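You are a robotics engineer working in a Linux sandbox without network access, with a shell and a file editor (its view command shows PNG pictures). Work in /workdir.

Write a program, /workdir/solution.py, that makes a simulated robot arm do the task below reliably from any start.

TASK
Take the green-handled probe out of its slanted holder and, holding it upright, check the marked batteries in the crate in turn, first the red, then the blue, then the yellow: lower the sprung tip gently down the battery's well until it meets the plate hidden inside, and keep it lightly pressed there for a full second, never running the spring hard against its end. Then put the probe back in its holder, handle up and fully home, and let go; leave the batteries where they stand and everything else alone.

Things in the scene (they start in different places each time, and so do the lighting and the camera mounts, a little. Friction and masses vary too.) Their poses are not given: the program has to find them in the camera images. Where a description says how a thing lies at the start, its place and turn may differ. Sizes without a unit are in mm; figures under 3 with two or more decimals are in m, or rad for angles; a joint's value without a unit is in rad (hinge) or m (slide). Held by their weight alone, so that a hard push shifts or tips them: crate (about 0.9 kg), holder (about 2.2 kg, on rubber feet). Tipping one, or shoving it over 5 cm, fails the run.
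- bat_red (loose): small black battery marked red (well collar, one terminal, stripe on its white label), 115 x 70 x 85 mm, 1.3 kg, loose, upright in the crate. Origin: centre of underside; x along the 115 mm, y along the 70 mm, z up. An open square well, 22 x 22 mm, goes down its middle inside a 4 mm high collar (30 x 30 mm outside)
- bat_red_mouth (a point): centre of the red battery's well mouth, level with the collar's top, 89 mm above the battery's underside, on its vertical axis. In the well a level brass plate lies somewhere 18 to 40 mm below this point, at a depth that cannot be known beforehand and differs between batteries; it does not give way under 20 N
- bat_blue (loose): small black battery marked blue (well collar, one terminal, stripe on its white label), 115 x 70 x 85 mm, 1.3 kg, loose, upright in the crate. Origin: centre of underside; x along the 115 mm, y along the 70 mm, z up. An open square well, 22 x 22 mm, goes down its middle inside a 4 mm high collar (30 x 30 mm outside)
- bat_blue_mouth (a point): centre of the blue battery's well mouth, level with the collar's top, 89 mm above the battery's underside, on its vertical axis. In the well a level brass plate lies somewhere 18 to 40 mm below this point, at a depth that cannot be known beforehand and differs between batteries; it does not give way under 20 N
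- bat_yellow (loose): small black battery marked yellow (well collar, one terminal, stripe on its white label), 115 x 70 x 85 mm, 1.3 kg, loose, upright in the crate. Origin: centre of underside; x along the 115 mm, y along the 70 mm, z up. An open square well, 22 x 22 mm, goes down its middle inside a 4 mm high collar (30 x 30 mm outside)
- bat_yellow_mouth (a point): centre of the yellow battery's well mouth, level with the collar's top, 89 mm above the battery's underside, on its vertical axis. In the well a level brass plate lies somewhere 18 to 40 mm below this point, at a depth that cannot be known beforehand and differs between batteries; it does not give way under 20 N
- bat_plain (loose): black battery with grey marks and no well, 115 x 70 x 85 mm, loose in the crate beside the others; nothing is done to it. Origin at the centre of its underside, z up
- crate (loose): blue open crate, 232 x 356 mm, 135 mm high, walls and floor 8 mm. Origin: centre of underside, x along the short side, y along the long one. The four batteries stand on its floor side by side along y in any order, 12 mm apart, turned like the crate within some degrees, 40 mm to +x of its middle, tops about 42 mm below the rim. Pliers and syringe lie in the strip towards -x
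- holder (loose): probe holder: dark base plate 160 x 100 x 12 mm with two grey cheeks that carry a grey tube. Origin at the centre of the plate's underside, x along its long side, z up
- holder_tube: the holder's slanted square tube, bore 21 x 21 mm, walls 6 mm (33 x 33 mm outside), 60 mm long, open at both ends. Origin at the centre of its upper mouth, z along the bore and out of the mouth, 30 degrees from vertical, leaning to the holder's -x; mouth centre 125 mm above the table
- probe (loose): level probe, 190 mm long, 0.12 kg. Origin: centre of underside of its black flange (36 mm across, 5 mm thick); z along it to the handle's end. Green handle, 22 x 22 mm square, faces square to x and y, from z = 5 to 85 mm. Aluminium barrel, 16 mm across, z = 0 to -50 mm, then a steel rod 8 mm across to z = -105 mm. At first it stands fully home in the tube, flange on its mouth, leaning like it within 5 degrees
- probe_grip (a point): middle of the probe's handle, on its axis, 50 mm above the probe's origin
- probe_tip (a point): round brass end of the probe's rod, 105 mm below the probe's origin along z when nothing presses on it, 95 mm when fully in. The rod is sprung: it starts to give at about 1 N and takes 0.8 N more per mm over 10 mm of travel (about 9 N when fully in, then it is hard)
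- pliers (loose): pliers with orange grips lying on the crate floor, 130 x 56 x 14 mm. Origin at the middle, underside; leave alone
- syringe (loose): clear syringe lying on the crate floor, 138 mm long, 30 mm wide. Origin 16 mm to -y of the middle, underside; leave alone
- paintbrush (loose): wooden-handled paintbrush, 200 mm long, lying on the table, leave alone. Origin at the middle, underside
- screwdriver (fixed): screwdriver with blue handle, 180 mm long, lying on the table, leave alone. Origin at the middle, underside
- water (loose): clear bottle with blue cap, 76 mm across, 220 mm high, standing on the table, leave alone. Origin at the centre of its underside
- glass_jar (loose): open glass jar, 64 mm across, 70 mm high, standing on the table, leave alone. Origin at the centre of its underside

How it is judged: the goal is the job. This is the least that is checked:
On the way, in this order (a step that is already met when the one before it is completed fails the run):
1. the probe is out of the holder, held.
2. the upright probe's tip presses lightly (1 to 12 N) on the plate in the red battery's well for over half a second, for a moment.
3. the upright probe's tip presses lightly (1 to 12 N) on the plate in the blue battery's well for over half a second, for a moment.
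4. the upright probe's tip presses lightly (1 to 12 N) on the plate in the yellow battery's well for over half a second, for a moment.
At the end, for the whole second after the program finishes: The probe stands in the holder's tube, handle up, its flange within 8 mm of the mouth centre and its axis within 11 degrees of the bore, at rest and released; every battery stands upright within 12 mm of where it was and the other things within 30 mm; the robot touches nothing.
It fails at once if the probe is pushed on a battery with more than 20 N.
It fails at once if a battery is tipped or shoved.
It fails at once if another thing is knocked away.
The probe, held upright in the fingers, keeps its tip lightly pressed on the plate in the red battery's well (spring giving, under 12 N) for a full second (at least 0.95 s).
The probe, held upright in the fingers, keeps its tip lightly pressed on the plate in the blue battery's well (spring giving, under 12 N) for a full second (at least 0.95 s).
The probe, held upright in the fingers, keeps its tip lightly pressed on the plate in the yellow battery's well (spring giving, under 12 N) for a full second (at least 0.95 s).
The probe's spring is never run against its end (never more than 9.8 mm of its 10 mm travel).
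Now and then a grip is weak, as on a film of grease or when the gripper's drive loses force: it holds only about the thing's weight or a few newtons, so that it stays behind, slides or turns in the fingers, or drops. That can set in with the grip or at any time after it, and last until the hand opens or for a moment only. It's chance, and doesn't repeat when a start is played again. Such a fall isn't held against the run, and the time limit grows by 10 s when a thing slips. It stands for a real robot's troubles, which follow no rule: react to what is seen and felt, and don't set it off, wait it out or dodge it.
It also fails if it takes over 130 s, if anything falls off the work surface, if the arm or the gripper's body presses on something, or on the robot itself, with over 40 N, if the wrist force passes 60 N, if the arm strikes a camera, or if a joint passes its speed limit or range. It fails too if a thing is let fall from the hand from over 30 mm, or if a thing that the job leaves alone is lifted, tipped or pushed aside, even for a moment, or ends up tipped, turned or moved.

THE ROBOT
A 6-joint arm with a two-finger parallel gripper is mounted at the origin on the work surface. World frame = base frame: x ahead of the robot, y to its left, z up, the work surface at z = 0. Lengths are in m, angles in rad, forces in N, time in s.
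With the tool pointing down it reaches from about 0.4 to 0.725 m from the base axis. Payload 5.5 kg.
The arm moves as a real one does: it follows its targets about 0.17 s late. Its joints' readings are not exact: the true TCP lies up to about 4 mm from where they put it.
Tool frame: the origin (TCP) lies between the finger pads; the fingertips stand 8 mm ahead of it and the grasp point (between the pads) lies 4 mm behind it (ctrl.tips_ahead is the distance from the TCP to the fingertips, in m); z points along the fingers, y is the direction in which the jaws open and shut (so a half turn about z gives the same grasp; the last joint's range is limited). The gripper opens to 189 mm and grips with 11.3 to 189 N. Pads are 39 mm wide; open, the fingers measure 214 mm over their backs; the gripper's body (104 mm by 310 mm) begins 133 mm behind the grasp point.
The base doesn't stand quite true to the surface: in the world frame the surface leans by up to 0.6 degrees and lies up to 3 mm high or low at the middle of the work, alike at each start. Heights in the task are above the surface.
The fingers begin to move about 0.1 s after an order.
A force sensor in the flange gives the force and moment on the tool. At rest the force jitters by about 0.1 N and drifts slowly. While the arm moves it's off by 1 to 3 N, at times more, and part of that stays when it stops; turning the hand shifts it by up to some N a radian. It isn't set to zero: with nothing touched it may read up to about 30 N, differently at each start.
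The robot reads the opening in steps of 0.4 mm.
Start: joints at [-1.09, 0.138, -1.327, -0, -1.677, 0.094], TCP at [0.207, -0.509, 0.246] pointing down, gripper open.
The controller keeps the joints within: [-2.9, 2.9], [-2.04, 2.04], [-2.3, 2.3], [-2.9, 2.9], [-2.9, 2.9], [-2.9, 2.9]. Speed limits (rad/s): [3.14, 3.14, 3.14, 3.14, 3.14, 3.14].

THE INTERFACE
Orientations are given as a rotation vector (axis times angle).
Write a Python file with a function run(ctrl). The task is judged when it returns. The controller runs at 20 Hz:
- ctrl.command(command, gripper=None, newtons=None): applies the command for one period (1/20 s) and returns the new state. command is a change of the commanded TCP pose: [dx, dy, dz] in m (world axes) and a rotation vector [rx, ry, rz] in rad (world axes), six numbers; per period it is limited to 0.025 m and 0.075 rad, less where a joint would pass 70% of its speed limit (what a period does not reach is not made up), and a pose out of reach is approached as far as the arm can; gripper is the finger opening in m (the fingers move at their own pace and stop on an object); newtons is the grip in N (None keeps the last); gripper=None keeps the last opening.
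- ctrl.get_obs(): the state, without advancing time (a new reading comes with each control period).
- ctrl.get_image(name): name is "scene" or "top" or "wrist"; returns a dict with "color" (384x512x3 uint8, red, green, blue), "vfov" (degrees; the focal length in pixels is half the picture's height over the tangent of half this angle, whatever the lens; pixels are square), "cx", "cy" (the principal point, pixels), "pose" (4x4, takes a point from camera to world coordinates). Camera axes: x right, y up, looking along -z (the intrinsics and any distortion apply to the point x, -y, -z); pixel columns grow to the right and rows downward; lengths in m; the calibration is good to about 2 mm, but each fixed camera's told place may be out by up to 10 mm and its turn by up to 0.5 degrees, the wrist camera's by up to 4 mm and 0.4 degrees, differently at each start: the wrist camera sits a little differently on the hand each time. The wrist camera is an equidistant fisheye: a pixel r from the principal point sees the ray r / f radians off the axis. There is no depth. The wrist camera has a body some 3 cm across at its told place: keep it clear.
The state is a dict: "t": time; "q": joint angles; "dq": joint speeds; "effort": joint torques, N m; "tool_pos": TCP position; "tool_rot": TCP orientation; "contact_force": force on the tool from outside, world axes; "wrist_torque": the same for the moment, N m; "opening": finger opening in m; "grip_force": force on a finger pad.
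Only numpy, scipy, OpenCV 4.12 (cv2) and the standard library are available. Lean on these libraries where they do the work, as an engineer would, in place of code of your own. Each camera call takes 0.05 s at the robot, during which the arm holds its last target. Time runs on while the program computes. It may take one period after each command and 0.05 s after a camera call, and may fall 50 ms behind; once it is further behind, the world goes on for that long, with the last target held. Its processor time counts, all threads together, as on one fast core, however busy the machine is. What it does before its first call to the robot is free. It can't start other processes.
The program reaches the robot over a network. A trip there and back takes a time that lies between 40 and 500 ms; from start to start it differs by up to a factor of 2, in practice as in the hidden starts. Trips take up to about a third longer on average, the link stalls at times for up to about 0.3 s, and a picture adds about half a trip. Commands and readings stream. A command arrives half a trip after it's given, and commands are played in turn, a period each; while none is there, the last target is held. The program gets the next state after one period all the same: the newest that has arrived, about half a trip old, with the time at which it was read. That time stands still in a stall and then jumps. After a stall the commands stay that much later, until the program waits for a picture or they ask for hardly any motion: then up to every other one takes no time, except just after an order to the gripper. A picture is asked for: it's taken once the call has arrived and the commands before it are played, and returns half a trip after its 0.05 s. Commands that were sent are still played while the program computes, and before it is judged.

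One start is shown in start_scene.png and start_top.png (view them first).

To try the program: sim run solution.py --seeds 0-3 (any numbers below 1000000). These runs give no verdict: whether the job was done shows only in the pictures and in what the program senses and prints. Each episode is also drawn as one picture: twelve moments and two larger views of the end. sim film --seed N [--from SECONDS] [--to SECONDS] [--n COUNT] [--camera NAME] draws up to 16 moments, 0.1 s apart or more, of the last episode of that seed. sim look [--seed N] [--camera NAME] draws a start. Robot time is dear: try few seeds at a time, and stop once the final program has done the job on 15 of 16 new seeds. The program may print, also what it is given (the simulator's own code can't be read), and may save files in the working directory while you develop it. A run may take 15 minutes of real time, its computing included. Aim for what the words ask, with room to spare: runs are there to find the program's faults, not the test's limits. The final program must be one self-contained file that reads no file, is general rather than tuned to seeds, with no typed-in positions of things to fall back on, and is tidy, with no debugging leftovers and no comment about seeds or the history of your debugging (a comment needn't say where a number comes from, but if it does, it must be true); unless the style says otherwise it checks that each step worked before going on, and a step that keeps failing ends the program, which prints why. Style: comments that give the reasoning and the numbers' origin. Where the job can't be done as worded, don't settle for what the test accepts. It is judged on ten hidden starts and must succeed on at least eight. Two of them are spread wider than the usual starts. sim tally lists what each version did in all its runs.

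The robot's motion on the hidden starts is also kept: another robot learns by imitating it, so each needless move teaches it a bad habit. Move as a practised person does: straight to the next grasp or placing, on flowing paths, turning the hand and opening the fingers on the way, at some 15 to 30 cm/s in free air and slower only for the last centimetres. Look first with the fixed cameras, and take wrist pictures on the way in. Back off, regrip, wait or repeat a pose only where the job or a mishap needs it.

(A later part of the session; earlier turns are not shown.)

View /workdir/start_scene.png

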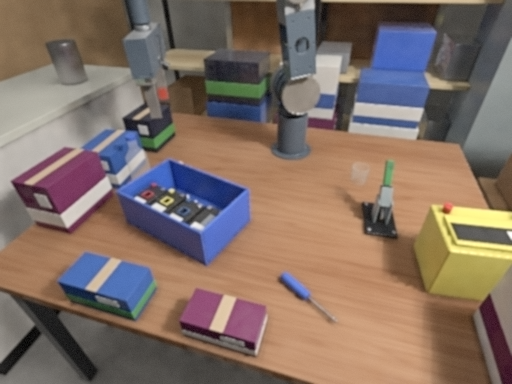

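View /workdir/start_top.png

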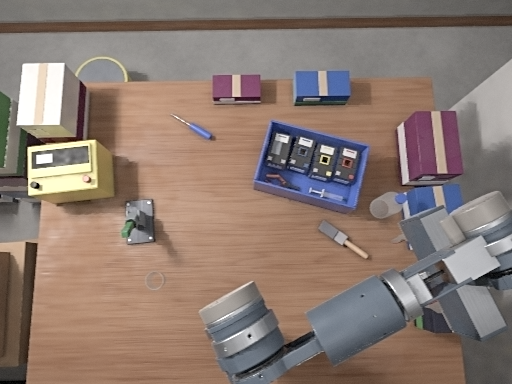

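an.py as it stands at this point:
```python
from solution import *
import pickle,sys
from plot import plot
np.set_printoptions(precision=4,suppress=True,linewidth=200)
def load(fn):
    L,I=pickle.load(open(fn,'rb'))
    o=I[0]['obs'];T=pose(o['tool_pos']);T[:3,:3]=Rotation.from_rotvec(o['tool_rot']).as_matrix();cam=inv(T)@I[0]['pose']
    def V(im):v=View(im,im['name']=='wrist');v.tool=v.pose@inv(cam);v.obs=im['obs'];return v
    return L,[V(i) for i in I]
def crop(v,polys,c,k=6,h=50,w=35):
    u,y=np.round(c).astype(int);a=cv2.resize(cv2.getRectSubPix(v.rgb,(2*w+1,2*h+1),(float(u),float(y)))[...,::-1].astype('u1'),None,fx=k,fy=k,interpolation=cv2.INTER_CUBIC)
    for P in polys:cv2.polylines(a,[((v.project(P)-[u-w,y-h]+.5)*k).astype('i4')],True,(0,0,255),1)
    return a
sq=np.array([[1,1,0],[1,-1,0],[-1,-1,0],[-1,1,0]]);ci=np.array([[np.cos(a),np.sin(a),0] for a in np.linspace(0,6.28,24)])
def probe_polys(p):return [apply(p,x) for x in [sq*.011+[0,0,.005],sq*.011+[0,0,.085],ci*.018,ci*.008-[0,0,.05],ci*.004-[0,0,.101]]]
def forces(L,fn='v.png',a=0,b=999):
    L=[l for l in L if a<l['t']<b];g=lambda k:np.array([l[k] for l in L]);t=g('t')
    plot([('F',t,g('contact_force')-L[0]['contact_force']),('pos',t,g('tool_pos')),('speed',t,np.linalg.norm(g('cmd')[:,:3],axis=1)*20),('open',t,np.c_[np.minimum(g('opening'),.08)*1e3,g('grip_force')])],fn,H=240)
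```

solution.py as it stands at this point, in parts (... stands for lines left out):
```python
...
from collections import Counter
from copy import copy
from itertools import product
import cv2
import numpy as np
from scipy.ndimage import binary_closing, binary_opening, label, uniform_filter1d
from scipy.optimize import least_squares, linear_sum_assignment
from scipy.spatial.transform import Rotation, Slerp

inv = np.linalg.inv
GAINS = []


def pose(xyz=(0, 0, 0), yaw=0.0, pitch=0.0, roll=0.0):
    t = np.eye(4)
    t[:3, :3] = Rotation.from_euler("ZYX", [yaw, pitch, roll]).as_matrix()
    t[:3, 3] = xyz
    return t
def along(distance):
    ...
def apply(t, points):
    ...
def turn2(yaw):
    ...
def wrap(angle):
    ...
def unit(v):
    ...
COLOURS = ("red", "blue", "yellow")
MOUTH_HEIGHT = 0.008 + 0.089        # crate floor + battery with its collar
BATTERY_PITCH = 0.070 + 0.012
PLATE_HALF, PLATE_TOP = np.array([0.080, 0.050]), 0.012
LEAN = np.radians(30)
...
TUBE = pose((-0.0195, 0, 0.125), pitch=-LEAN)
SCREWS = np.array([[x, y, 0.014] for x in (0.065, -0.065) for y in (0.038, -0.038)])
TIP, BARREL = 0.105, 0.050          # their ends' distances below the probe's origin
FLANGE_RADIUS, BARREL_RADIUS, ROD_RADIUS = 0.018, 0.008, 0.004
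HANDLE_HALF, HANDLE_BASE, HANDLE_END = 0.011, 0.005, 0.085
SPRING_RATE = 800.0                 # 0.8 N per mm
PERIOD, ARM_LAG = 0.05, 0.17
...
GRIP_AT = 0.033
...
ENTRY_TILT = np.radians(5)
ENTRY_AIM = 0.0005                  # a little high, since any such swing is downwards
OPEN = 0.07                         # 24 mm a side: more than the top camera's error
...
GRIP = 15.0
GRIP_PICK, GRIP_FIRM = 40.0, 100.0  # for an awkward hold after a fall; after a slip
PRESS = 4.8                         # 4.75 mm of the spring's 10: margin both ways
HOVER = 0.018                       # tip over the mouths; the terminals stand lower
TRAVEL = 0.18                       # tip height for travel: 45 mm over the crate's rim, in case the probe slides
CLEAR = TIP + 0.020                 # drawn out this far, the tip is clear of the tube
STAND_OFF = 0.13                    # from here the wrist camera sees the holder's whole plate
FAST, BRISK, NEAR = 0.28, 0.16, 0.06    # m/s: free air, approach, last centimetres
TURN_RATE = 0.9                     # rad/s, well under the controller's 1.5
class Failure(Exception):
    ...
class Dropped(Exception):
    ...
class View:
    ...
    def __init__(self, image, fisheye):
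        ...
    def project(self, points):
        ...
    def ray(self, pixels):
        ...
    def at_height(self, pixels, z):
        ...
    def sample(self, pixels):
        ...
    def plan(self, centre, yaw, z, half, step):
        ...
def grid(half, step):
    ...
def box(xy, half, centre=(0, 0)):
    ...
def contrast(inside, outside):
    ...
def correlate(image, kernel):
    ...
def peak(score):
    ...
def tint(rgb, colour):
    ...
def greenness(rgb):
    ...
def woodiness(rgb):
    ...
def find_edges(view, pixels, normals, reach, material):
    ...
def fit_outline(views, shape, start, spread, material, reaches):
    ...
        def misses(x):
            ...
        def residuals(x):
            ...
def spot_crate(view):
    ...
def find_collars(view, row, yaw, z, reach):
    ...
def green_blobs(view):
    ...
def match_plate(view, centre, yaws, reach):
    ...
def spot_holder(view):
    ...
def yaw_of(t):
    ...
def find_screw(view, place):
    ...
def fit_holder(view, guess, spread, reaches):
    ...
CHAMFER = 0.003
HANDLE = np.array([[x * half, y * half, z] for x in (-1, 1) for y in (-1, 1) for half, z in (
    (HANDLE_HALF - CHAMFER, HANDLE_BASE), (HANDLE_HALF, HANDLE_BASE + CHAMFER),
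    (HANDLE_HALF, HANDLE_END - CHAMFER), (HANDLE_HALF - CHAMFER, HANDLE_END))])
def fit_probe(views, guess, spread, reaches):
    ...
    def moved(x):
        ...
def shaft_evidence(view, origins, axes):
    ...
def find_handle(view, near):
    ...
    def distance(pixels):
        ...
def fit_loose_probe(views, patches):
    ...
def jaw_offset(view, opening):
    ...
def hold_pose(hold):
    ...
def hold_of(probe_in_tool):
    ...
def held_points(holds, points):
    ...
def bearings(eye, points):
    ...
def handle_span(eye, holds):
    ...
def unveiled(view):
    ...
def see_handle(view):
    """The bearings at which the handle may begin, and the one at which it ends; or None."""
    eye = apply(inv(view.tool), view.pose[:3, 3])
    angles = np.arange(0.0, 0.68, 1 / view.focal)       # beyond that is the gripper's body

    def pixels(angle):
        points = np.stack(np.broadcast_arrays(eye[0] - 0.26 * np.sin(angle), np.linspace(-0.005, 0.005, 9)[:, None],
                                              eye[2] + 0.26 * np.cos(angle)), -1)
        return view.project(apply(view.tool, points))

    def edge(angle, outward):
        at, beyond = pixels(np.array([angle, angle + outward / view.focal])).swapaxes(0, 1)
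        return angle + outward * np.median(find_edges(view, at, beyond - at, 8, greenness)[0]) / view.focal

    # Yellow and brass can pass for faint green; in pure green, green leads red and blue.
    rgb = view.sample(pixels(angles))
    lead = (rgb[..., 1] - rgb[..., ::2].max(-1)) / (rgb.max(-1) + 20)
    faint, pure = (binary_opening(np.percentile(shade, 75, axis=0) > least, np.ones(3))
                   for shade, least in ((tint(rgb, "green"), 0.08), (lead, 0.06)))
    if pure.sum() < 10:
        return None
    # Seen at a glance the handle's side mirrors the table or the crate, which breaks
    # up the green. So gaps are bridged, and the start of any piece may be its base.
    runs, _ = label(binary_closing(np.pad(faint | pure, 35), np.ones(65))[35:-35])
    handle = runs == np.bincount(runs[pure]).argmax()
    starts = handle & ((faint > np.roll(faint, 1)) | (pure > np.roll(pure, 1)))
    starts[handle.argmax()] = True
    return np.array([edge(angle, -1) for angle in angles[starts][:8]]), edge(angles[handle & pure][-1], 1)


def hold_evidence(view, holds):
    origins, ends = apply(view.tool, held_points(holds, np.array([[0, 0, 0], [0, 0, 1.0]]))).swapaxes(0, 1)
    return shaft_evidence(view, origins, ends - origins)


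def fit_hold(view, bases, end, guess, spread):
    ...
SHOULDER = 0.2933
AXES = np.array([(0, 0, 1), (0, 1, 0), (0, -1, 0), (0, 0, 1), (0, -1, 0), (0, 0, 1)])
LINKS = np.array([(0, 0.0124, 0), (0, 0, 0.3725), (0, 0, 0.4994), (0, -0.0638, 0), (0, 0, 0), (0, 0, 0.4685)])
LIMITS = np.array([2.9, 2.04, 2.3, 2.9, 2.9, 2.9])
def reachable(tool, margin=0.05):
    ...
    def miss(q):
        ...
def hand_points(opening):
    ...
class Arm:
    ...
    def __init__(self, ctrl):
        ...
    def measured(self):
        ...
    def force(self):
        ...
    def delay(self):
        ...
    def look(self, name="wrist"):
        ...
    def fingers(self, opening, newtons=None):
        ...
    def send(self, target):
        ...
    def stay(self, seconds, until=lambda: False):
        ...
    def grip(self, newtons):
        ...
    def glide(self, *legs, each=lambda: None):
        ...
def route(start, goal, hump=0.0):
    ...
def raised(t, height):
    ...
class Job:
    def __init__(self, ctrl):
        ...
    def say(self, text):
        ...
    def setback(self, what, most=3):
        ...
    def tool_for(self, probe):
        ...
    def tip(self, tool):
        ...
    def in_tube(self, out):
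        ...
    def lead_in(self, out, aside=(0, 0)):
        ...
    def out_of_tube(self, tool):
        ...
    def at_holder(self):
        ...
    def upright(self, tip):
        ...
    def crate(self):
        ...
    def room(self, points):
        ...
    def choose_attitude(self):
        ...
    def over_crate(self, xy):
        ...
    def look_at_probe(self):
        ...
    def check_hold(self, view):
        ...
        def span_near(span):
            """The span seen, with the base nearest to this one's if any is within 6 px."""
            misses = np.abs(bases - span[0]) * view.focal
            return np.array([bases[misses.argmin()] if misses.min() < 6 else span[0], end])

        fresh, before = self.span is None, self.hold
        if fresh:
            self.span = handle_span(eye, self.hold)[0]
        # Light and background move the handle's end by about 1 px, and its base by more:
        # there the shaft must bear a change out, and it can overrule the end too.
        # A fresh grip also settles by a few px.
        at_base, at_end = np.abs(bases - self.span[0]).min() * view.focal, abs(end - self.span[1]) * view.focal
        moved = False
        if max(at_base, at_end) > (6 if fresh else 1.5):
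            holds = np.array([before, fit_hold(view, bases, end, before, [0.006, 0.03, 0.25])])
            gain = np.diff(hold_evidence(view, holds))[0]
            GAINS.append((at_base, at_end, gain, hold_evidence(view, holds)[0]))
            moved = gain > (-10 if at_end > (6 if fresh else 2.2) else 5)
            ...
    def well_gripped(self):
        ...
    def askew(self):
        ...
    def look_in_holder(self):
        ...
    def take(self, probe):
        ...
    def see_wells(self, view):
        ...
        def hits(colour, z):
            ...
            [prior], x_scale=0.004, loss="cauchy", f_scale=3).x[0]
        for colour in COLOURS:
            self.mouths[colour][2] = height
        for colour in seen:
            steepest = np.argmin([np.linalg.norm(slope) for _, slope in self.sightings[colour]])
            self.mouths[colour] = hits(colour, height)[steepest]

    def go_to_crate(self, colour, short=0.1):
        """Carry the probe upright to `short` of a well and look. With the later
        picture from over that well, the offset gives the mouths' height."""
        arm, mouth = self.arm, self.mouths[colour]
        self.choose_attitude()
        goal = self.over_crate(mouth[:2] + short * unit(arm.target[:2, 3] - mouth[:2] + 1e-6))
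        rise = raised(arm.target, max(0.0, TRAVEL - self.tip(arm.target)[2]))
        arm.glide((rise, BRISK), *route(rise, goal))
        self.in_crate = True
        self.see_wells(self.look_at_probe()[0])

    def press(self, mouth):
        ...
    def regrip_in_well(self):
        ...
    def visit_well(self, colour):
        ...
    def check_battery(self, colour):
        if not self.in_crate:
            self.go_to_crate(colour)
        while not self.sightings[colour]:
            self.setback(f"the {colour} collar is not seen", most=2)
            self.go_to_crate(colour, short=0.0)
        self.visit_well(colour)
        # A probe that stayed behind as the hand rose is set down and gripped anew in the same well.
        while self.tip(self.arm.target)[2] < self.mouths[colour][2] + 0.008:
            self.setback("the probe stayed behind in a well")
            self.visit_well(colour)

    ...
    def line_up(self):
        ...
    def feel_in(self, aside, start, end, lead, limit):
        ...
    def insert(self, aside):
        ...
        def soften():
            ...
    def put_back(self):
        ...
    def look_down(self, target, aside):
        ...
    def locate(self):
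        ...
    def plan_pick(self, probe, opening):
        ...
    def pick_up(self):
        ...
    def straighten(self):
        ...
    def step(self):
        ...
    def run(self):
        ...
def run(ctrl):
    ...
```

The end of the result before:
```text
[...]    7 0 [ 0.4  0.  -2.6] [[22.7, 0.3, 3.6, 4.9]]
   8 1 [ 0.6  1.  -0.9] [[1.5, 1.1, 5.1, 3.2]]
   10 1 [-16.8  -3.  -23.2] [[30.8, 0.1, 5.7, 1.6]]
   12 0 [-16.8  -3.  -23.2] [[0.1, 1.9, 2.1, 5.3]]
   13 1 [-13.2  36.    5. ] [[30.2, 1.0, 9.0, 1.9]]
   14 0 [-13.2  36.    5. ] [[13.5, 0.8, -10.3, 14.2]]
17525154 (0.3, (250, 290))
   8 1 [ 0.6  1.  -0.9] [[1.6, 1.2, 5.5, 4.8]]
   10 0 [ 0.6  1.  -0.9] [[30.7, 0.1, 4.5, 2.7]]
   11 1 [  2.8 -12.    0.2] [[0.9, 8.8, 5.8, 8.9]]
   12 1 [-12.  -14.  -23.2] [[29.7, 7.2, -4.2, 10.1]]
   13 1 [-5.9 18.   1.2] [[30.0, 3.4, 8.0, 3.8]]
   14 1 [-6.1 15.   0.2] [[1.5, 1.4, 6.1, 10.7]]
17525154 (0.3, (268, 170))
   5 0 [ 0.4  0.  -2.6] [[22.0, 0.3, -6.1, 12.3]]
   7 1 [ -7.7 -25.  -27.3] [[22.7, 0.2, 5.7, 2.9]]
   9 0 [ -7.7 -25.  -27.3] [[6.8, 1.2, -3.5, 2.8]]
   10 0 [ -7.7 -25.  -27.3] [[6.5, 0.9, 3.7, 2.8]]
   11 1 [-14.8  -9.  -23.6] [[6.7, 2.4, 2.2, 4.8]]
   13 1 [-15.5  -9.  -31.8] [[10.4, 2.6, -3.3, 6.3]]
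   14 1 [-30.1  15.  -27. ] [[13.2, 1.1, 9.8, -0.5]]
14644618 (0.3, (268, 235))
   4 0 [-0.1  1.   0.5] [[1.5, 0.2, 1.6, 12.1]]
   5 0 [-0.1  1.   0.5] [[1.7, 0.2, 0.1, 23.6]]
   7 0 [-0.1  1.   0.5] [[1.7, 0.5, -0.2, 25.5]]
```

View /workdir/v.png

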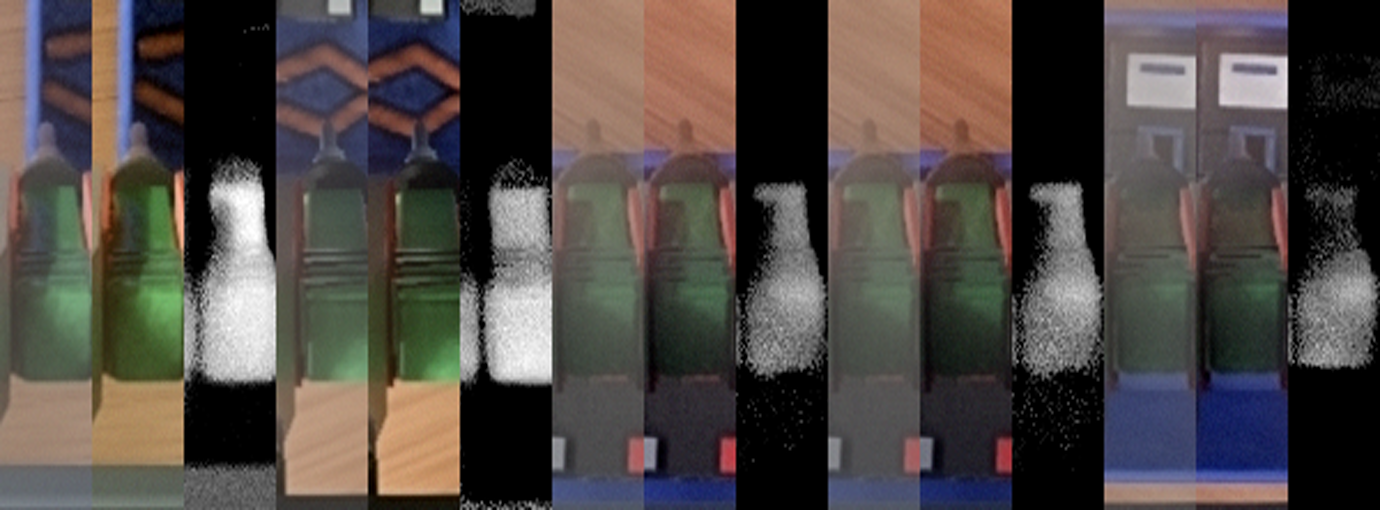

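```bash
cd /workdir && python3 - <<'E'
s=open('solution.py').read()
def rep(a,b,n=1):
    global s
    assert s.count(a)==n,(a,s.count(a))
    s=s.replace(a,b)
i=s.index("    # Yellow and brass can pass");k=s.index("def hold_evidence")
s=s[:i]+'''    # Yellow, brass and tinted grey can pass for faint green, so the handle is
    # told by its purest green: how far green leads both red and blue.
    rgb = view.sample(pixels(angles))
    lead = np.percentile((rgb[..., 1] - rgb[..., ::2].max(-1)) / (rgb.max(-1) + 20), 75, axis=0)
    faint, pure, purest = (binary_opening(mask, np.ones(3)) for mask in (
        np.percentile(tint(rgb, "green"), 75, axis=0) > 0.08, lead > 0.06, lead > max(0.06, lead.max() / 2)))
    if purest.sum() < 5:
        return None
    pieces, _ = label(binary_closing(np.pad(pure, 5), np.ones(7))[5:-5])
    end = angles[pieces == pieces[purest].max()][-1]
    # Seen at a glance the handle's side mirrors the table or the crate, which breaks
    # up the green, so the start of any piece may be its base. It spans at most 0.35 rad.
    starts = angles[((faint > np.roll(faint, 1)) | (pure > np.roll(pure, 1))) & (angles > end - 0.35) & (angles < end)]
    return (np.array([edge(start, -1) for start in starts[:10]]), edge(end, 1)) if len(starts) else None


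'''+s[k:]
rep("moved = gain > (-10 if at_end > (6 if fresh else 2.2) else 5)","moved = gain > (-4 if at_end > (6 if fresh else 2.2) else max(5, at_base / 2))")
open('solution.py','w').write(s)
E
OMP_NUM_THREADS=1 python3 seq.py | grep -v "haze: | +0 [01].. | +0 [01].. | +0 [01].. | +0 [01]..$" | paste -sd' ' | sed 's/d\/r_/\n/g' | cut -c1-420
python3 - <<'E'
import sys;sys.path.insert(0,'/workdir')
from an import *
import sol_v43 as old,glob
n=0
for fn in sorted(glob.glob('d/r_*.pkl')):
    L,W=load(fn)
    for k,v in enumerate(W):
        if v.fisheye and .018<v.obs['opening']<.03:
            a=old.see_handle_span(v);s=see_handle(unveiled(v));n+=1
            if s is None or abs(s[1]-a[1])*v.focal>1.5 or np.abs(s[0]-a[0]).min()*v.focal>2.2:print(fn,k,a*v.focal,s and (s[0]*v.focal,s[1]*v.focal))
print(n,v.focal)
eye=apply(inv(v.tool),v.pose[:3,3]);print(eye,[np.diff(handle_span(eye,np.array([[0,z,p]]))).round(2) for z in (-.025,0,.03) for p in (0,.3,.6)])
E
```

```text

14181541.pkl    3 old 0 [-1.5  0.  -0.5] new 0 [-1.5  0.  -0.5] [] 0.01s 
14189348.pkl    3 old 0 [-0.9  0.   0.5] new 0 [-0.9  0.   0.5] [] 0.01s 
14644618.pkl    3 old 0 [0.3 0.  0.2] new 0 [0.3 0.  0.2] [] 0.01s    7 old 0 [0.3 0.  0.2] new 0 [0.3 0.  0.2] [[1.6, 0.1, -0.8, 25.9]] 0.10s 
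14648720.pkl    3 old 0 [ 0.   0.  -0.2] new 0 [ 0.1  0.  -0.2] [] 0.01s 
14674857.pkl    3 old 0 [ 0.5  0.  -0.5] new 0 [ 0.5  0.  -0.5] [] 0.01s    6 old 1 [ 1.1 12.  -1.2] new 1 [ 1.2 12.  -1.2] [[4.9, 9.6, 4.5, 13.4]] 0.11s    7 old 1 [ 0.4 23.  -0.9] new 1 [ 0.5 23.  -0.9] [[3.0, 5.6, 0.2, 12.4]] 0.09s 
14750958.pkl    3 old 0 [ 0.   0.  -0.2] new 0 [ 0.   0.  -0.2] [] 0.01s 
14803604.pkl    3 old 0 [-0.5  0.   0.2] new 0 [-0.5  0.   0.2] [] 0.01s    haze: | +0 0.1 | +0 0.1 | +0 2.8 | +0 0.0 
14937545.pkl    3 old 0 [ 0.9  0.  -0.5] new 0 [ 0.9  0.  -0.5] [] 0.01s    5 old 1 [ 0.7 16.  -0.9] new 1 [ 0.7 16.  -0.9] [[5.6, 10.3, 4.9, 16.9]] 0.13s    6 old 1 [ 0.5 21.  -0.9] new 1 [ 0.5 21.  -0.9] [[1.4, 2.8, -0.3, 19.7]] 0.09s 
15035357.pkl    3 old 0 [-0.4  0.   2.5] new 0 [-0.4  0.   2.5] [] 0.01s    6 old 1 [ 0.6 42.   2.8] new 1 [ 0.3 43.   3.2] [[10.9, 27.3, 18.6, 10.1]] 0.10s    8 old 0 [ 0.6 42.   2.8] new 1 [ 0.1 40.   2.8] [[0.7, 2.0, 5.7, 14.2]] 0.08s    haze: | -1 0.5 | -1 0.9 | -1 0.9 | -1 0.5 
15115923.pkl    5 old 1 [-3.4 -1.  -4.5] new 1 [-3.3 -1.  -4.5] [[6.4, 0.2, 5.7, 10.3]] 0.06s 
15336519.pkl    3 old 0 [-1.1  0.  -0.2] new 0 [-1.1  0.  -0.2] [] 0.01s    4 old 1 [-2.3  0.  -4.3] new 1 [-2.3  0.  -4.3] [[3.4, 2.8, 22.1, -7.5]] 0.14s    5 old 1 [-3.   8.  -4.6] new 1 [-3.   8.  -4.6] [[2.1, 5.0, 3.3, 14.5]] 0.17s 
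15371230.pkl    3 old 0 [-0.9  0.   0.2] new 0 [-0.9  0.   0.2] [] 0.01s 
15605727.pkl    3 old 0 [ 0.1  0.  -0.5] new 0 [ 0.1  0.  -0.5] [] 0.01s    haze: | +0 2.6 | +0 2.2 | +0 0.1 | +0 0.9 
15699015.pkl    3 old 0 [-0.4  0.   5.4] new 0 [-0.3  0.   5.8] [] 0.01s 
15700951.pkl    3 old 0 [-0.4  0.   2.5] new 0 [-0.4  0.   2.5] [] 0.01s 
15704037.pkl    3 old 0 [ 0.2  0.  -0.2] new 0 [ 0.2  0.  -0.2] [] 0.01s 
15713328.pkl    3 old 0 [ 0.5  0.  -0.5] new 0 [ 0.5  0.  -0.5] [] 0.01s    9 old 1 [-3.9  2.  -1.5] new 1 [-5.2  5.  -1.2] [[4.1, 3.9, 20.1, 4.4]] 0.15s 
15757038.pkl    3 old 0 [ 0.   0.  -0.9] new 0 [-0.   0.  -0.5] [] 0.01s    4 old 1 [-1.4  1.  -3.3] new 1 [-1.4  1.  -3.3] [[2.5, 1.9, 15.5, 2.7]] 0.16s    7 old 0 [-1.4  1.  -3.3] new 0 [-1.4  1.  -3.3] [[0.6, 1.7, -1.1, 22.5]] 0.11s    8 old 1 [-1.6  1.  -7.4] new 1 [-2.2  2.  -7.4] [[2.3, 4.0, 9.9, 2.4]] 0.11s    haze: | +0 0.4 | +0 0.4 | +0 0.2 | +1 1.1 
15769623.pkl    3 old 0 [-0.3  0.  -0.2] new 0 [-0.3  0.  -0.2] [] 0.01s    9 old 1 [-6.4  5.  -0.2] new 1 [-6.4  5.  -0.2] [[4.1, 5.1, 22.2, 3.1]] 0.07s    11 old 1 [-6.3 -1.  -0.5] new 1 [-6.3 -1.  -0.5] [[2.0, 4.3, 15.8, 4.7]] 0.07s 
15951469.pkl    5 old 0 [ 0.6  0.  -0.5] new 0 [ 0.6  0.  -0.5] [] 0.01s 
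16042538.pkl    3 old 0 [-0.4  0.  -0.5] new 0 [-0.4  0.  -0.5] [] 0.01s 
16105046.pkl    5 old 0 [ 0.   0.  12.5] new 0 [ 0.   0.  12.5] [] 0.01s    7 old 1 [-0.7 -4.  12.9] new 1 [-0.7 -4.  12.9] [[2.4, 3.9, 16.1, 24.3]] 0.11s    8 old 1 [-0.8  0.  13.9] new 1 [-0.4 -1.  13.9] [[1.6, 2.1, 13.4, 23.9]] 0.12s 
16455437.pkl    3 old 0 [-0.   0.  -0.5] new 0 [ 0.   0.  -0.5] [] 0.01s    haze: | +0 0.0 | +1 2.1 | +0 0.0 | +0 0.0 
16516913.pkl    3 old 0 [-0.3  0.   2.8] new 0 [-0.2  0.   2.8] [] 0.01s 
16847610.pkl    3 old 0 [ 0.5  0.  -0.9] new 0 [ 0.5  0.  -0.9] [] 0.01s 
16849256.pkl    3 old 0 [-1.7  0.   0.2] new 0 [-1.8  0.   0.2] [] 0.01s 
16851808.pkl    3 old 0 [ 0.   0.  -0.2] new 0 [ 0.   0.  -0.2] [] 0.01s 
17083110.pkl    3 old 0 [ 0.3  0.  -0.5] new 0 [ 0.3  0.  -0.5] [] 0.01s 
17089459.pkl    3 old 0 [-0.2  0.   0.2] new 0 [-0.2  0.   0.2] [] 0.01s 
17105934.pkl    3 old 0 [-0.9  0.  -0.9] new 0 [-0.9  0.  -0.9] [] 0.01s    4 old 1 [-1.9  0.  -4.6] new 1 [-1.9  0.  -4.6] [[2.2, 2.0, 24.9, -8.1]] 0.10s    6 old 1 [-9.6  5.  -1.2] new 1 [-9.1  4.  -1.2] [[5.0, 9.8, 18.1, 11.9]] 0.15s 
17254002.pkl    3 old 0 [-0.7  0.  -0.2] new 0 [-0.7  0.  -0.2] [] 0.01s 
17525154.pkl    3 old 1 [  3.3   5.  -13.1] new 0 [ 0.4  0.  -2.6] [] 0.01s    4 old 1 [-4.3 12.  -1. ] new 0 [ 0.4  0.  -2.6] [] 0.01s    5 old 1 [ -2.9  22.  -11.3] new 0 [ 0.4  0.  -2.6] [] 0.01s    6 old 1 [ -1.7  16.  -10. ] new 0 [ 0.4  0.  -2.6] [] 0.01s    7 old 1 [ -8.1 -24.  -27.2] new 0 [ 0.4  0.  -2.6] [[22.9, 0.3, 3.2, 5.5]] 0.09s    8 old 0 [ -8.1 -24.  -27.2] new 1 [ 0.6  1.  -0.9] [[1.5, 0.9, 5.4, 3.4
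d/r_17525154.pkl 3 [ 99.9733 141.118 ] (array([99.9869, 99.9869]), np.float64(161.13313850788904))
d/r_17525154.pkl 5 [100.1364 141.2497] (array([100.1451, 100.1451, 120.4236, 120.4236]), np.float64(161.02316286624978))
d/r_17525154.pkl 6 [100.1856 145.2386] (array([100.1486]), np.float64(161.0123508389443))
d/r_17525154.pkl 12 [129.7261 164.8703] (array([ 99.2334, 129.7261, 129.7261]), np.float64(162.78299429261483))
d/r_17525154.pkl 19 [154.9688 171.2164] (array([ 86.1614, 129.231 , 145.428 ]), np.float64(171.27270776236355))
d/r_17525154.pkl 22 [154.8774 172.1869] (array([ 85.8836,  85.8836, 119.7884, 133.4458, 145.4144, 151.9542]), np.float64(172.1954153676192))
d/r_17525154.pkl 23 [154.8202 171.5681] (array([86.0527, 86.0527]), np.float64(171.6174707126853))
d/r_17525154.pkl 24 [150.9697 171.4057] (array([ 86.5069,  86.5069, 133.255 , 147.0625]), np.float64(171.45057488191483))
247 324.80385459622323
[ 0.0934 -0.0058 -0.237 ] [array([[0.24]]), array([[0.3]]), array([[0.34]]), array([[0.2]]), array([[0.27]]), array([[0.31]]), array([[0.17]]), array([[0.23]]), array([[0.27]])]
```

```bash
cd /workdir && python3 - <<'E'
s=open('solution.py').read()
def rep(a,b,n=1):
    global s
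    assert s.count(a)==n,(a,s.count(a))
    s=s.replace(a,b)
rep("GAINS = []\n","")
rep("            GAINS.append((at_base, at_end, gain, hold_evidence(view, holds)[0]))\n","")
rep('''    def go_to_crate(self, colour, short=0.1):
        """Carry the probe upright to `short` of a well and look. With the later
        picture from over that well, the offset gives the mouths' height."""
        arm, mouth = self.arm, self.mouths[colour]
        self.choose_attitude()
        goal = self.over_crate(mouth[:2] + short * unit(arm.target[:2, 3] - mouth[:2] + 1e-6))
''','''    def look_over_crate(self, xy):
        """Carry the probe upright to travel height over xy and look for the wells."""
        arm = self.arm
        self.choose_attitude()
        goal = self.over_crate(xy)
''')
rep('''        if not self.in_crate:
            self.go_to_crate(colour)
        while not self.sightings[colour]:
            self.setback(f"the {colour} collar is not seen", most=2)
            self.go_to_crate(colour, short=0.0)
''','''        xy = self.mouths[colour][:2].copy()
        if not self.in_crate:
            # Look from 0.1 m short of the well: with the later picture from over it, that gives its height.
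            self.look_over_crate(xy + 0.1 * unit(self.arm.target[:2, 3] - xy + 1e-6))
        while not self.sightings[colour]:
            self.setback(f"the {colour} collar is not seen", most=2)
            xy -= 0.04 * unit(xy)       # from nearer the base, the fingers hide less of the row
            self.look_over_crate(xy)
''')
open('solution.py','w').write(s)
E
grep -n "GAINS\|THR\|go_to_crate\|see_handle_span" solution.py; sed -n '/def check_hold/,/return slipped/p' solution.py; md5sum solution.py; sim run solution.py --seeds 301;  sim run solution.py --seeds 304-307
```

```text
    def check_hold(self, view):
        """Bring the hold up to date; True if the probe has slipped since the last picture."""
        view = unveiled(view)
        seen = see_handle(view)
        if self.arm.obs["opening"] < HANDLE_HALF:
            raise Dropped
        if seen is None:            # washed out by glare; the opening shows that the handle is there
            return False
        (bases, end), eye = seen, apply(inv(view.tool), view.pose[:3, 3])

        def span_near(span):
            """The span seen, with the base nearest to this one's if any is within 6 px."""
            misses = np.abs(bases - span[0]) * view.focal
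            return np.array([bases[misses.argmin()] if misses.min() < 6 else span[0], end])

        fresh, before = self.span is None, self.hold
        if fresh:
            self.span = handle_span(eye, self.hold)[0]
        # Light and background move the handle's end by about 1 px, and its base by more:
        # there the shaft must bear a change out, and it can overrule the end too.
        # A fresh grip also settles by a few px.
        at_base, at_end = np.abs(bases - self.span[0]).min() * view.focal, abs(end - self.span[1]) * view.focal
        moved = False
        if max(at_base, at_end) > (6 if fresh else 1.5):
            holds = np.array([before, fit_hold(view, bases, end, before, [0.006, 0.03, 0.25])])
            gain = np.diff(hold_evidence(view, holds))[0]
            moved = gain > (-4 if at_end > (6 if fresh else 2.2) else max(5, at_base / 2))
            self.hold = holds[int(moved)]
        # Before the tube a millimetre counts, so there a small shift of both ends is followed too.
        if not moved and max(at_base, at_end) < 6 and (fresh or self.at_holder() and min(at_base, at_end) > 0.4):
            self.hold = fit_hold(view, bases, end, before, [0.002, 0.001, 0.025] if self.sure else [0.004, 0.004, 0.06])
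        # A probe just gripped outside the holder is expected to sit askew, but not to slide out.
        slipped = moved and (self.sure or not fresh or self.hold[1] - before[1] > 0.012)
        if moved or fresh:
            self.span = span_near(handle_span(eye, self.hold)[0])
        if slipped or self.arm.obs["grip_force"] < 0.9 * self.arm.newtons:
            self.slips, self.sure = self.slips + 1, self.sure and not slipped
            self.setback("the probe has moved in the fingers" if slipped else "the grip has lost force", most=8)
            self.arm.fingers(0.0, GRIP_FIRM)
        return slipped
8db85b00d402b6db9bd710803512c9ad  solution.py
seed 301: ran (46.1 s, 0.92 s of it while the program computed)
  peaks (forces smoothed over 0.04 s; joint_speed as a share of its limit): {'wrist_N': 6.62, 'joint_speed': 0.53}
  printed:
     19.3 s  tip held at 5.0 N, 35 mm down
     19.3 s  red battery checked
     26.4 s  tip held at 4.7 N, 31 mm down
     26.4 s  blue battery checked
     34.2 s  tip held at 4.7 N, 40 mm down
     34.2 s  yellow battery checked
     44.7 s  the probe is home
seed 301 drawn, picture: /workdir/pics/film_45_301.png
1 run
seed 304: ran (46.48 s, 0.48 s of it while the program computed)
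  peaks (forces smoothed over 0.04 s; joint_speed as a share of its limit): {'wrist_N': 5.85, 'joint_speed': 0.53}
  printed:
     20.1 s  tip held at 4.8 N, 43 mm down
     20.1 s  red battery checked
     27.5 s  tip held at 4.9 N, 31 mm down
     27.5 s  blue battery checked
     34.0 s  tip held at 5.4 N, 21 mm down
     34.0 s  yellow battery checked
     45.1 s  the probe is home
seed 305: ran (64.26 s, 0.48 s of it while the program computed)
  peaks (forces smoothed over 0.04 s; joint_speed as a share of its limit): {'wrist_N': 30.61, 'joint_speed': 0.51}
  printed:
     12.4 s  the probe has moved in the fingers
     22.9 s  tip held at 4.8 N, 40 mm down
     22.9 s  red battery checked
     34.9 s  tip held at 5.1 N, 34 mm down
     34.9 s  blue battery checked
     45.4 s  tip held at 5.1 N, 39 mm down
     45.4 s  yellow battery checked
     62.8 s  the probe is home
seed 306: ran (44.76 s, 0.23 s of it while the program computed)
  peaks (forces smoothed over 0.04 s; joint_speed as a share of its limit): {'wrist_N': 17.18, 'joint_speed': 0.3}
  printed:
     18.3 s  tip held at 5.0 N, 35 mm down
     18.3 s  red battery checked
     26.0 s  tip held at 5.0 N, 39 mm down
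     26.0 s  blue battery checked
     33.4 s  tip held at 5.3 N, 34 mm down
     33.4 s  yellow battery checked
     43.4 s  the probe is home
seed 307: ran (47.62 s, 0.31 s of it while the program computed)
  peaks (forces smoothed over 0.04 s; joint_speed as a share of its limit): {'wrist_N': 6.15, 'joint_speed': 0.4}
  printed:
     18.8 s  tip held at 4.6 N, 24 mm down
     18.8 s  red battery checked
     26.8 s  tip held at 4.4 N, 32 mm down
     26.8 s  blue battery checked
     35.2 s  tip held at 4.8 N, 36 mm down
     35.2 s  yellow battery checked
     46.2 s  the probe is home
seed 304 drawn, picture: /workdir/pics/film_49_304.png
seed 305 drawn, picture: /workdir/pics/film_49_305.png
seed 306 drawn, picture: /workdir/pics/film_49_306.png
seed 307 drawn, picture: /workdir/pics/film_49_307.png
4 run
```

```bash
cd /workdir && sim run solution.py --seeds 308-311
```

View /workdir/pics/film_49_305.png

```text
seed 308: ran (44.11 s, 0.28 s of it while the program computed)
  peaks (forces smoothed over 0.04 s; joint_speed as a share of its limit): {'wrist_N': 4.87, 'joint_speed': 0.42}
  printed:
     17.8 s  tip held at 5.3 N, 35 mm down
     17.8 s  red battery checked
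     25.5 s  tip held at 4.9 N, 39 mm down
     25.5 s  blue battery checked
     32.2 s  tip held at 5.1 N, 31 mm down
     32.2 s  yellow battery checked
     42.7 s  the probe is home
seed 309: ran (44.03 s, 0.6 s of it while the program computed)
  peaks (forces smoothed over 0.04 s; joint_speed as a share of its limit): {'wrist_N': 8.58, 'joint_speed': 0.41}
  printed:
     18.1 s  tip held at 5.6 N, 36 mm down
     18.1 s  red battery checked
     25.2 s  tip held at 4.9 N, 28 mm down
     25.2 s  blue battery checked
     32.2 s  tip held at 5.0 N, 32 mm down
     32.2 s  yellow battery checked
     42.6 s  the probe is home
seed 310: ran (43.86 s, 0.71 s of it while the program computed)
  peaks (forces smoothed over 0.04 s; joint_speed as a share of its limit): {'wrist_N': 8.88, 'joint_speed': 0.37}
  printed:
     18.5 s  tip held at 5.2 N, 36 mm down
     18.5 s  red battery checked
     25.0 s  tip held at 4.7 N, 25 mm down
     25.0 s  blue battery checked
     32.0 s  tip held at 5.4 N, 29 mm down
     32.0 s  yellow battery checked
     42.4 s  the probe is home
seed 311: ran (47.67 s, 0.27 s of it while the program computed)
  peaks (forces smoothed over 0.04 s; joint_speed as a share of its limit): {'wrist_N': 5.2, 'joint_speed': 0.46}
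  printed:
     19.4 s  tip held at 5.0 N, 34 mm down
     19.4 s  red battery checked
     27.3 s  tip held at 5.1 N, 37 mm down
     27.3 s  blue battery checked
     35.5 s  tip held at 4.8 N, 35 mm down
     35.5 s  yellow battery checked
     46.2 s  the probe is home
seed 308 drawn, picture: /workdir/pics/film_53_308.png
seed 309 drawn, picture: /workdir/pics/film_53_309.png
seed 310 drawn, picture: /workdir/pics/film_53_310.png
seed 311 drawn, picture: /workdir/pics/film_53_311.png
4 run
```

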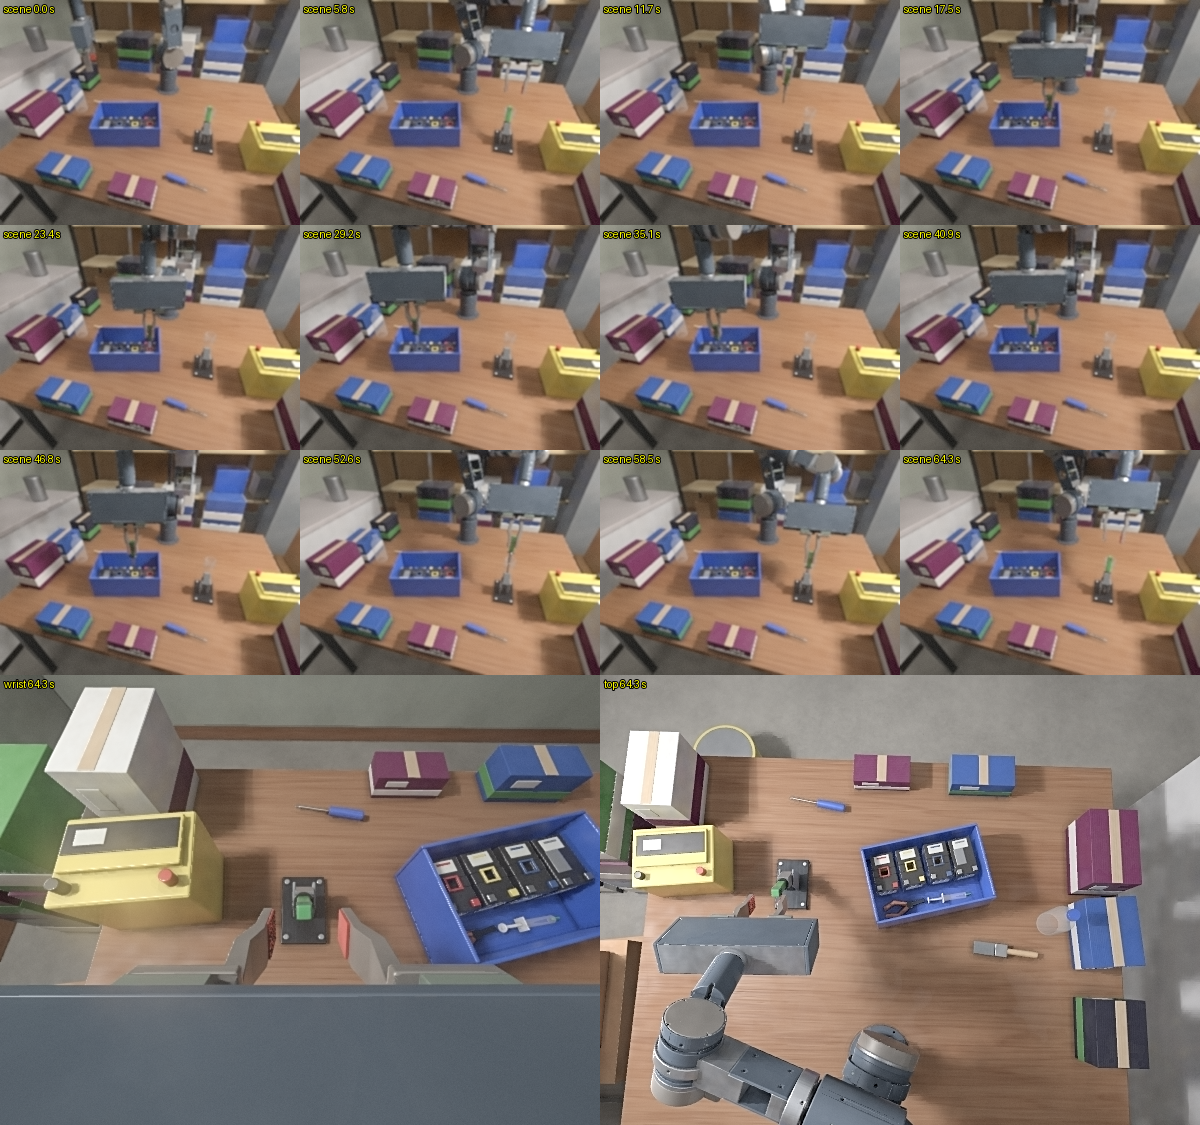

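```bash
cd /workdir && sim run solution.py --seeds 312-315
```

```text
seed 312: ran (45.19 s, 0.38 s of it while the program computed)
  peaks (forces smoothed over 0.04 s; joint_speed as a share of its limit): {'wrist_N': 6.05, 'joint_speed': 0.43}
  printed:
     18.0 s  tip held at 5.1 N, 30 mm down
     18.0 s  red battery checked
     24.9 s  tip held at 5.1 N, 27 mm down
     24.9 s  blue battery checked
     33.0 s  tip held at 5.4 N, 37 mm down
     33.0 s  yellow battery checked
     43.7 s  the probe is home
seed 313: ran (42.38 s, 0.33 s of it while the program computed)
  peaks (forces smoothed over 0.04 s; joint_speed as a share of its limit): {'wrist_N': 6.3, 'joint_speed': 0.44}
  printed:
     18.1 s  tip held at 5.5 N, 42 mm down
     18.1 s  red battery checked
     25.0 s  tip held at 4.9 N, 32 mm down
     25.0 s  blue battery checked
     31.2 s  tip held at 5.4 N, 24 mm down
     31.2 s  yellow battery checked
     41.0 s  the probe is home
seed 314: ran (45.0 s, 0.31 s of it while the program computed)
  peaks (forces smoothed over 0.04 s; joint_speed as a share of its limit): {'wrist_N': 5.23, 'joint_speed': 0.45}
  printed:
     18.0 s  tip held at 4.9 N, 40 mm down
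     18.0 s  red battery checked
     25.8 s  tip held at 4.3 N, 38 mm down
     25.8 s  blue battery checked
     33.1 s  tip held at 5.6 N, 37 mm down
     33.1 s  yellow battery checked
     43.6 s  the probe is home
seed 315: ran (45.86 s, 0.34 s of it while the program computed)
  peaks (forces smoothed over 0.04 s; joint_speed as a share of its limit): {'wrist_N': 4.49, 'joint_speed': 0.45}
  printed:
     17.1 s  tip held at 5.1 N, 33 mm down
     17.1 s  red battery checked
     25.0 s  tip held at 5.2 N, 36 mm down
     25.0 s  blue battery checked
     33.8 s  tip held at 5.4 N, 40 mm down
     33.8 s  yellow battery checked
     44.4 s  the probe is home
seed 312 drawn, picture: /workdir/pics/film_57_312.png
seed 313 drawn, picture: /workdir/pics/film_57_313.png
seed 314 drawn, picture: /workdir/pics/film_57_314.png
seed 315 drawn, picture: /workdir/pics/film_57_315.png
4 run
```

```bash
cd /workdir && sim run solution.py --seeds 316-319
```

```text
seed 316: ran (45.97 s, 0.42 s of it while the program computed)
  peaks (forces smoothed over 0.04 s; joint_speed as a share of its limit): {'wrist_N': 6.45, 'joint_speed': 0.45}
  printed:
     19.6 s  tip held at 5.6 N, 45 mm down
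     19.6 s  red battery checked
     26.3 s  tip held at 5.4 N, 24 mm down
     26.3 s  blue battery checked
     34.2 s  tip held at 4.5 N, 33 mm down
     34.2 s  yellow battery checked
     44.5 s  the probe is home
seed 317: ran (44.08 s, 0.53 s of it while the program computed)
  peaks (forces smoothed over 0.04 s; joint_speed as a share of its limit): {'wrist_N': 5.21, 'joint_speed': 0.35}
  printed:
     18.7 s  tip held at 4.8 N, 36 mm down
     18.7 s  red battery checked
     25.6 s  tip held at 4.8 N, 31 mm down
     25.6 s  blue battery checked
     32.6 s  tip held at 4.9 N, 31 mm down
     32.6 s  yellow battery checked
     42.7 s  the probe is home
seed 318: ran (49.54 s, 0.5 s of it while the program computed)
  peaks (forces smoothed over 0.04 s; joint_speed as a share of its limit): {'wrist_N': 5.7, 'joint_speed': 0.39}
  printed:
     20.4 s  tip held at 5.1 N, 38 mm down
     20.4 s  red battery checked
     27.8 s  tip held at 4.2 N, 26 mm down
     27.8 s  blue battery checked
     36.6 s  tip held at 5.0 N, 35 mm down
     36.6 s  yellow battery checked
     48.1 s  the probe is home
seed 319: ran (49.83 s, 0.37 s of it while the program computed)
  peaks (forces smoothed over 0.04 s; joint_speed as a share of its limit): {'wrist_N': 10.79, 'joint_speed': 0.42}
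  printed:
     20.4 s  tip held at 4.9 N, 39 mm down
     20.4 s  red battery checked
     28.4 s  tip held at 4.9 N, 30 mm down
     28.4 s  blue battery checked
     37.0 s  tip held at 5.5 N, 39 mm down
     37.0 s  yellow battery checked
     48.3 s  the probe is home
seed 316 drawn, picture: /workdir/pics/film_61_316.png
seed 317 drawn, picture: /workdir/pics/film_61_317.png
seed 318 drawn, picture: /workdir/pics/film_61_318.png
seed 319 drawn, picture: /workdir/pics/film_61_319.png
4 run
```

```bash
cd /workdir && python3 - <<'E'
import cv2,glob,numpy as np
r=[]
for s in range(304,320):
    a=cv2.imread(glob.glob(f'pics/film_*_{s}.png')[0])[675:,:600]
    c=a[90:320,220:600].copy();cv2.putText(c,str(s),(4,16),0,.6,(0,255,255),2);r.append(c)
cv2.imwrite('v.png',np.vstack([np.hstack(r[i:i+4]) for i in range(0,16,4)]))
E
md5sum solution.py; grep -nEi "seed|debug|DBG|open\(|pickle" solution.py; awk 'length>122' solution.py | wc -l; python3 - <<'E'
import ast,re
s=open('/workdir/solution.py').read();t=ast.parse(s)
n=[x.name for x in ast.walk(t) if isinstance(x,(ast.FunctionDef,ast.ClassDef,ast.alias))]+re.findall(r'\b[A-Z_]{3,}\b',s)
print('used once:',{x for x in n if len(re.findall(r'\b'+x+r'\b',s))<2})
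E
sim tally | tail -25
```

View /workdir/v.png

```text
8db85b00d402b6db9bd710803512c9ad  solution.py
0
used once: {'numpy', 'INTER_LINEAR', 'ZYZ', 'BORDER_REPLICATE', 'CC_STAT_AREA', 'ZYX'}
versions 1-2: 3 runs
version 3, ex2.py: 1 runs, on seeds 0; peak wrist force 10 N, highest fall 0 mm, largest shift of a thing to be left alone 0 mm
version 4, dev.py: 5 runs, on seeds 1-5; peak wrist force 19 N, highest fall 2 mm, largest shift of a thing to be left alone 0 mm
version 5, f1.py: 5 runs, on seeds 0,19,210; peak wrist force 33 N, highest fall 151 mm, largest shift of a thing to be left alone 49 mm
version 6, f2.py: 1 runs, on seeds 6; peak wrist force 6 N, highest fall 3 mm, largest shift of a thing to be left alone 0 mm
version 7, f3.py: 1 runs, on seeds 7; peak wrist force 11 N, highest fall 8 mm, largest shift of a thing to be left alone 0 mm
version 8, f4.py: 2 runs, on seeds 8,101; peak wrist force 27 N, highest fall 7 mm, largest shift of a thing to be left alone 0 mm
version 9, f5.py: 2 runs, on seeds 9,105; peak wrist force 54 N, highest fall 4 mm, largest shift of a thing to be left alone 1 mm
version 10, dev.py: 15 runs, on seeds 100-105,200,202,204-209,301; peak wrist force 32 N, highest fall 2 mm, largest shift of a thing to be left alone 0 mm
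version 11, f6.py: 1 runs, on seeds 36; peak wrist force 22 N, highest fall 1 mm, largest shift of a thing to be left alone 0 mm
version 12, solution.py: 4 runs, on seeds 200-203; peak wrist force 63 N, highest fall 0 mm, largest shift of a thing to be left alone 0 mm
version 13, solution.py: 4 runs, on seeds 300-303; peak wrist force 34 N, highest fall 0 mm, largest shift of a thing to be left alone 0 mm
version 14, solution.py as it stands: 17 runs, on seeds 301,304-319; peak wrist force 31 N, highest fall 1 mm, largest shift of a thing to be left alone 0 mm
```

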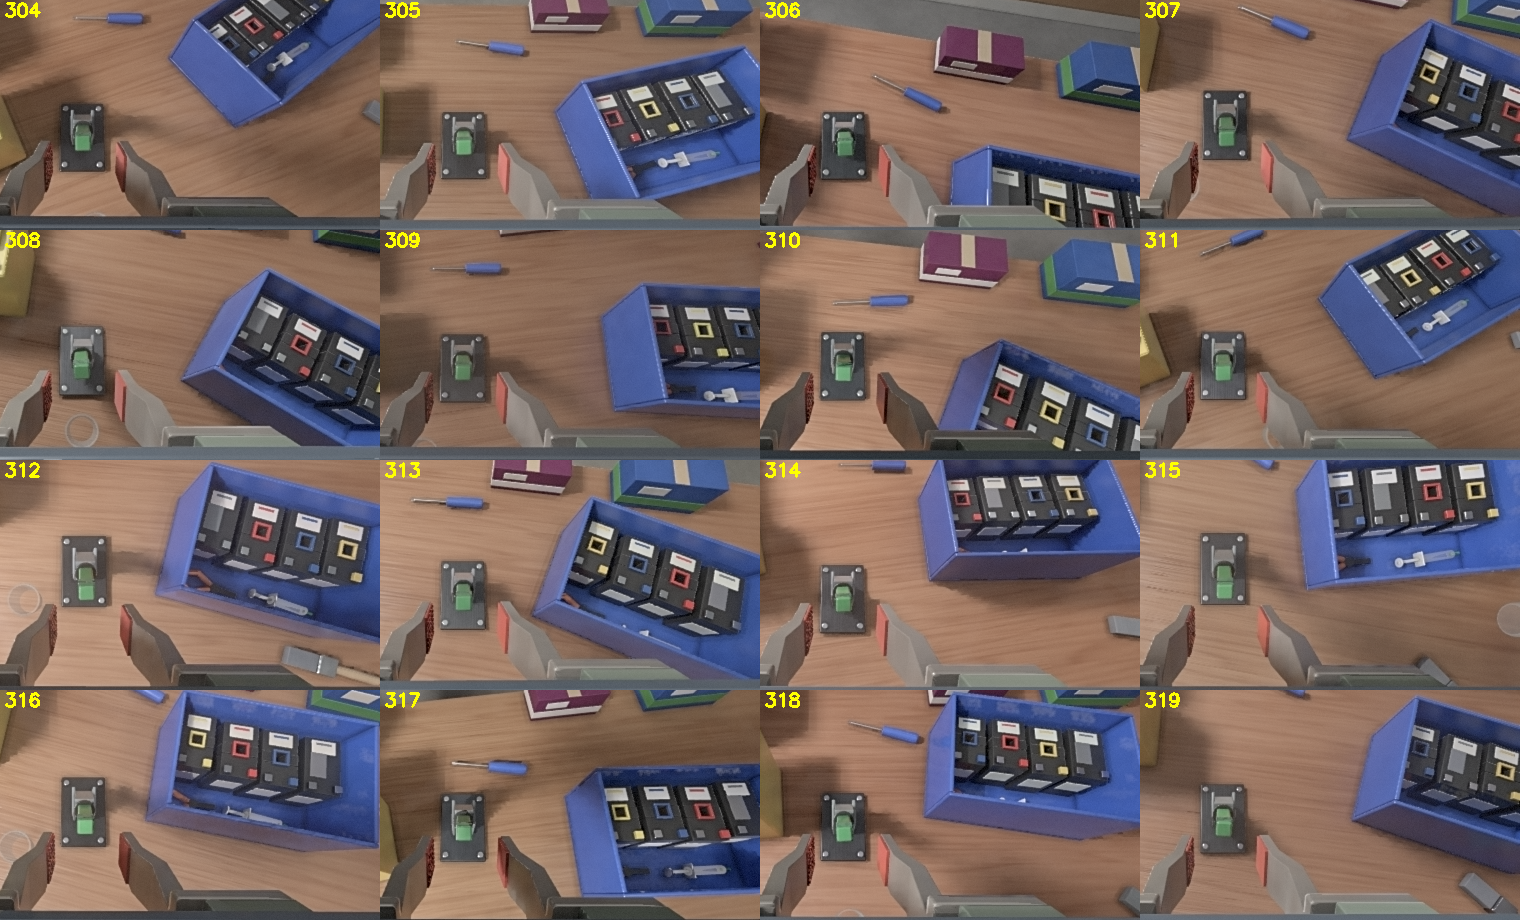

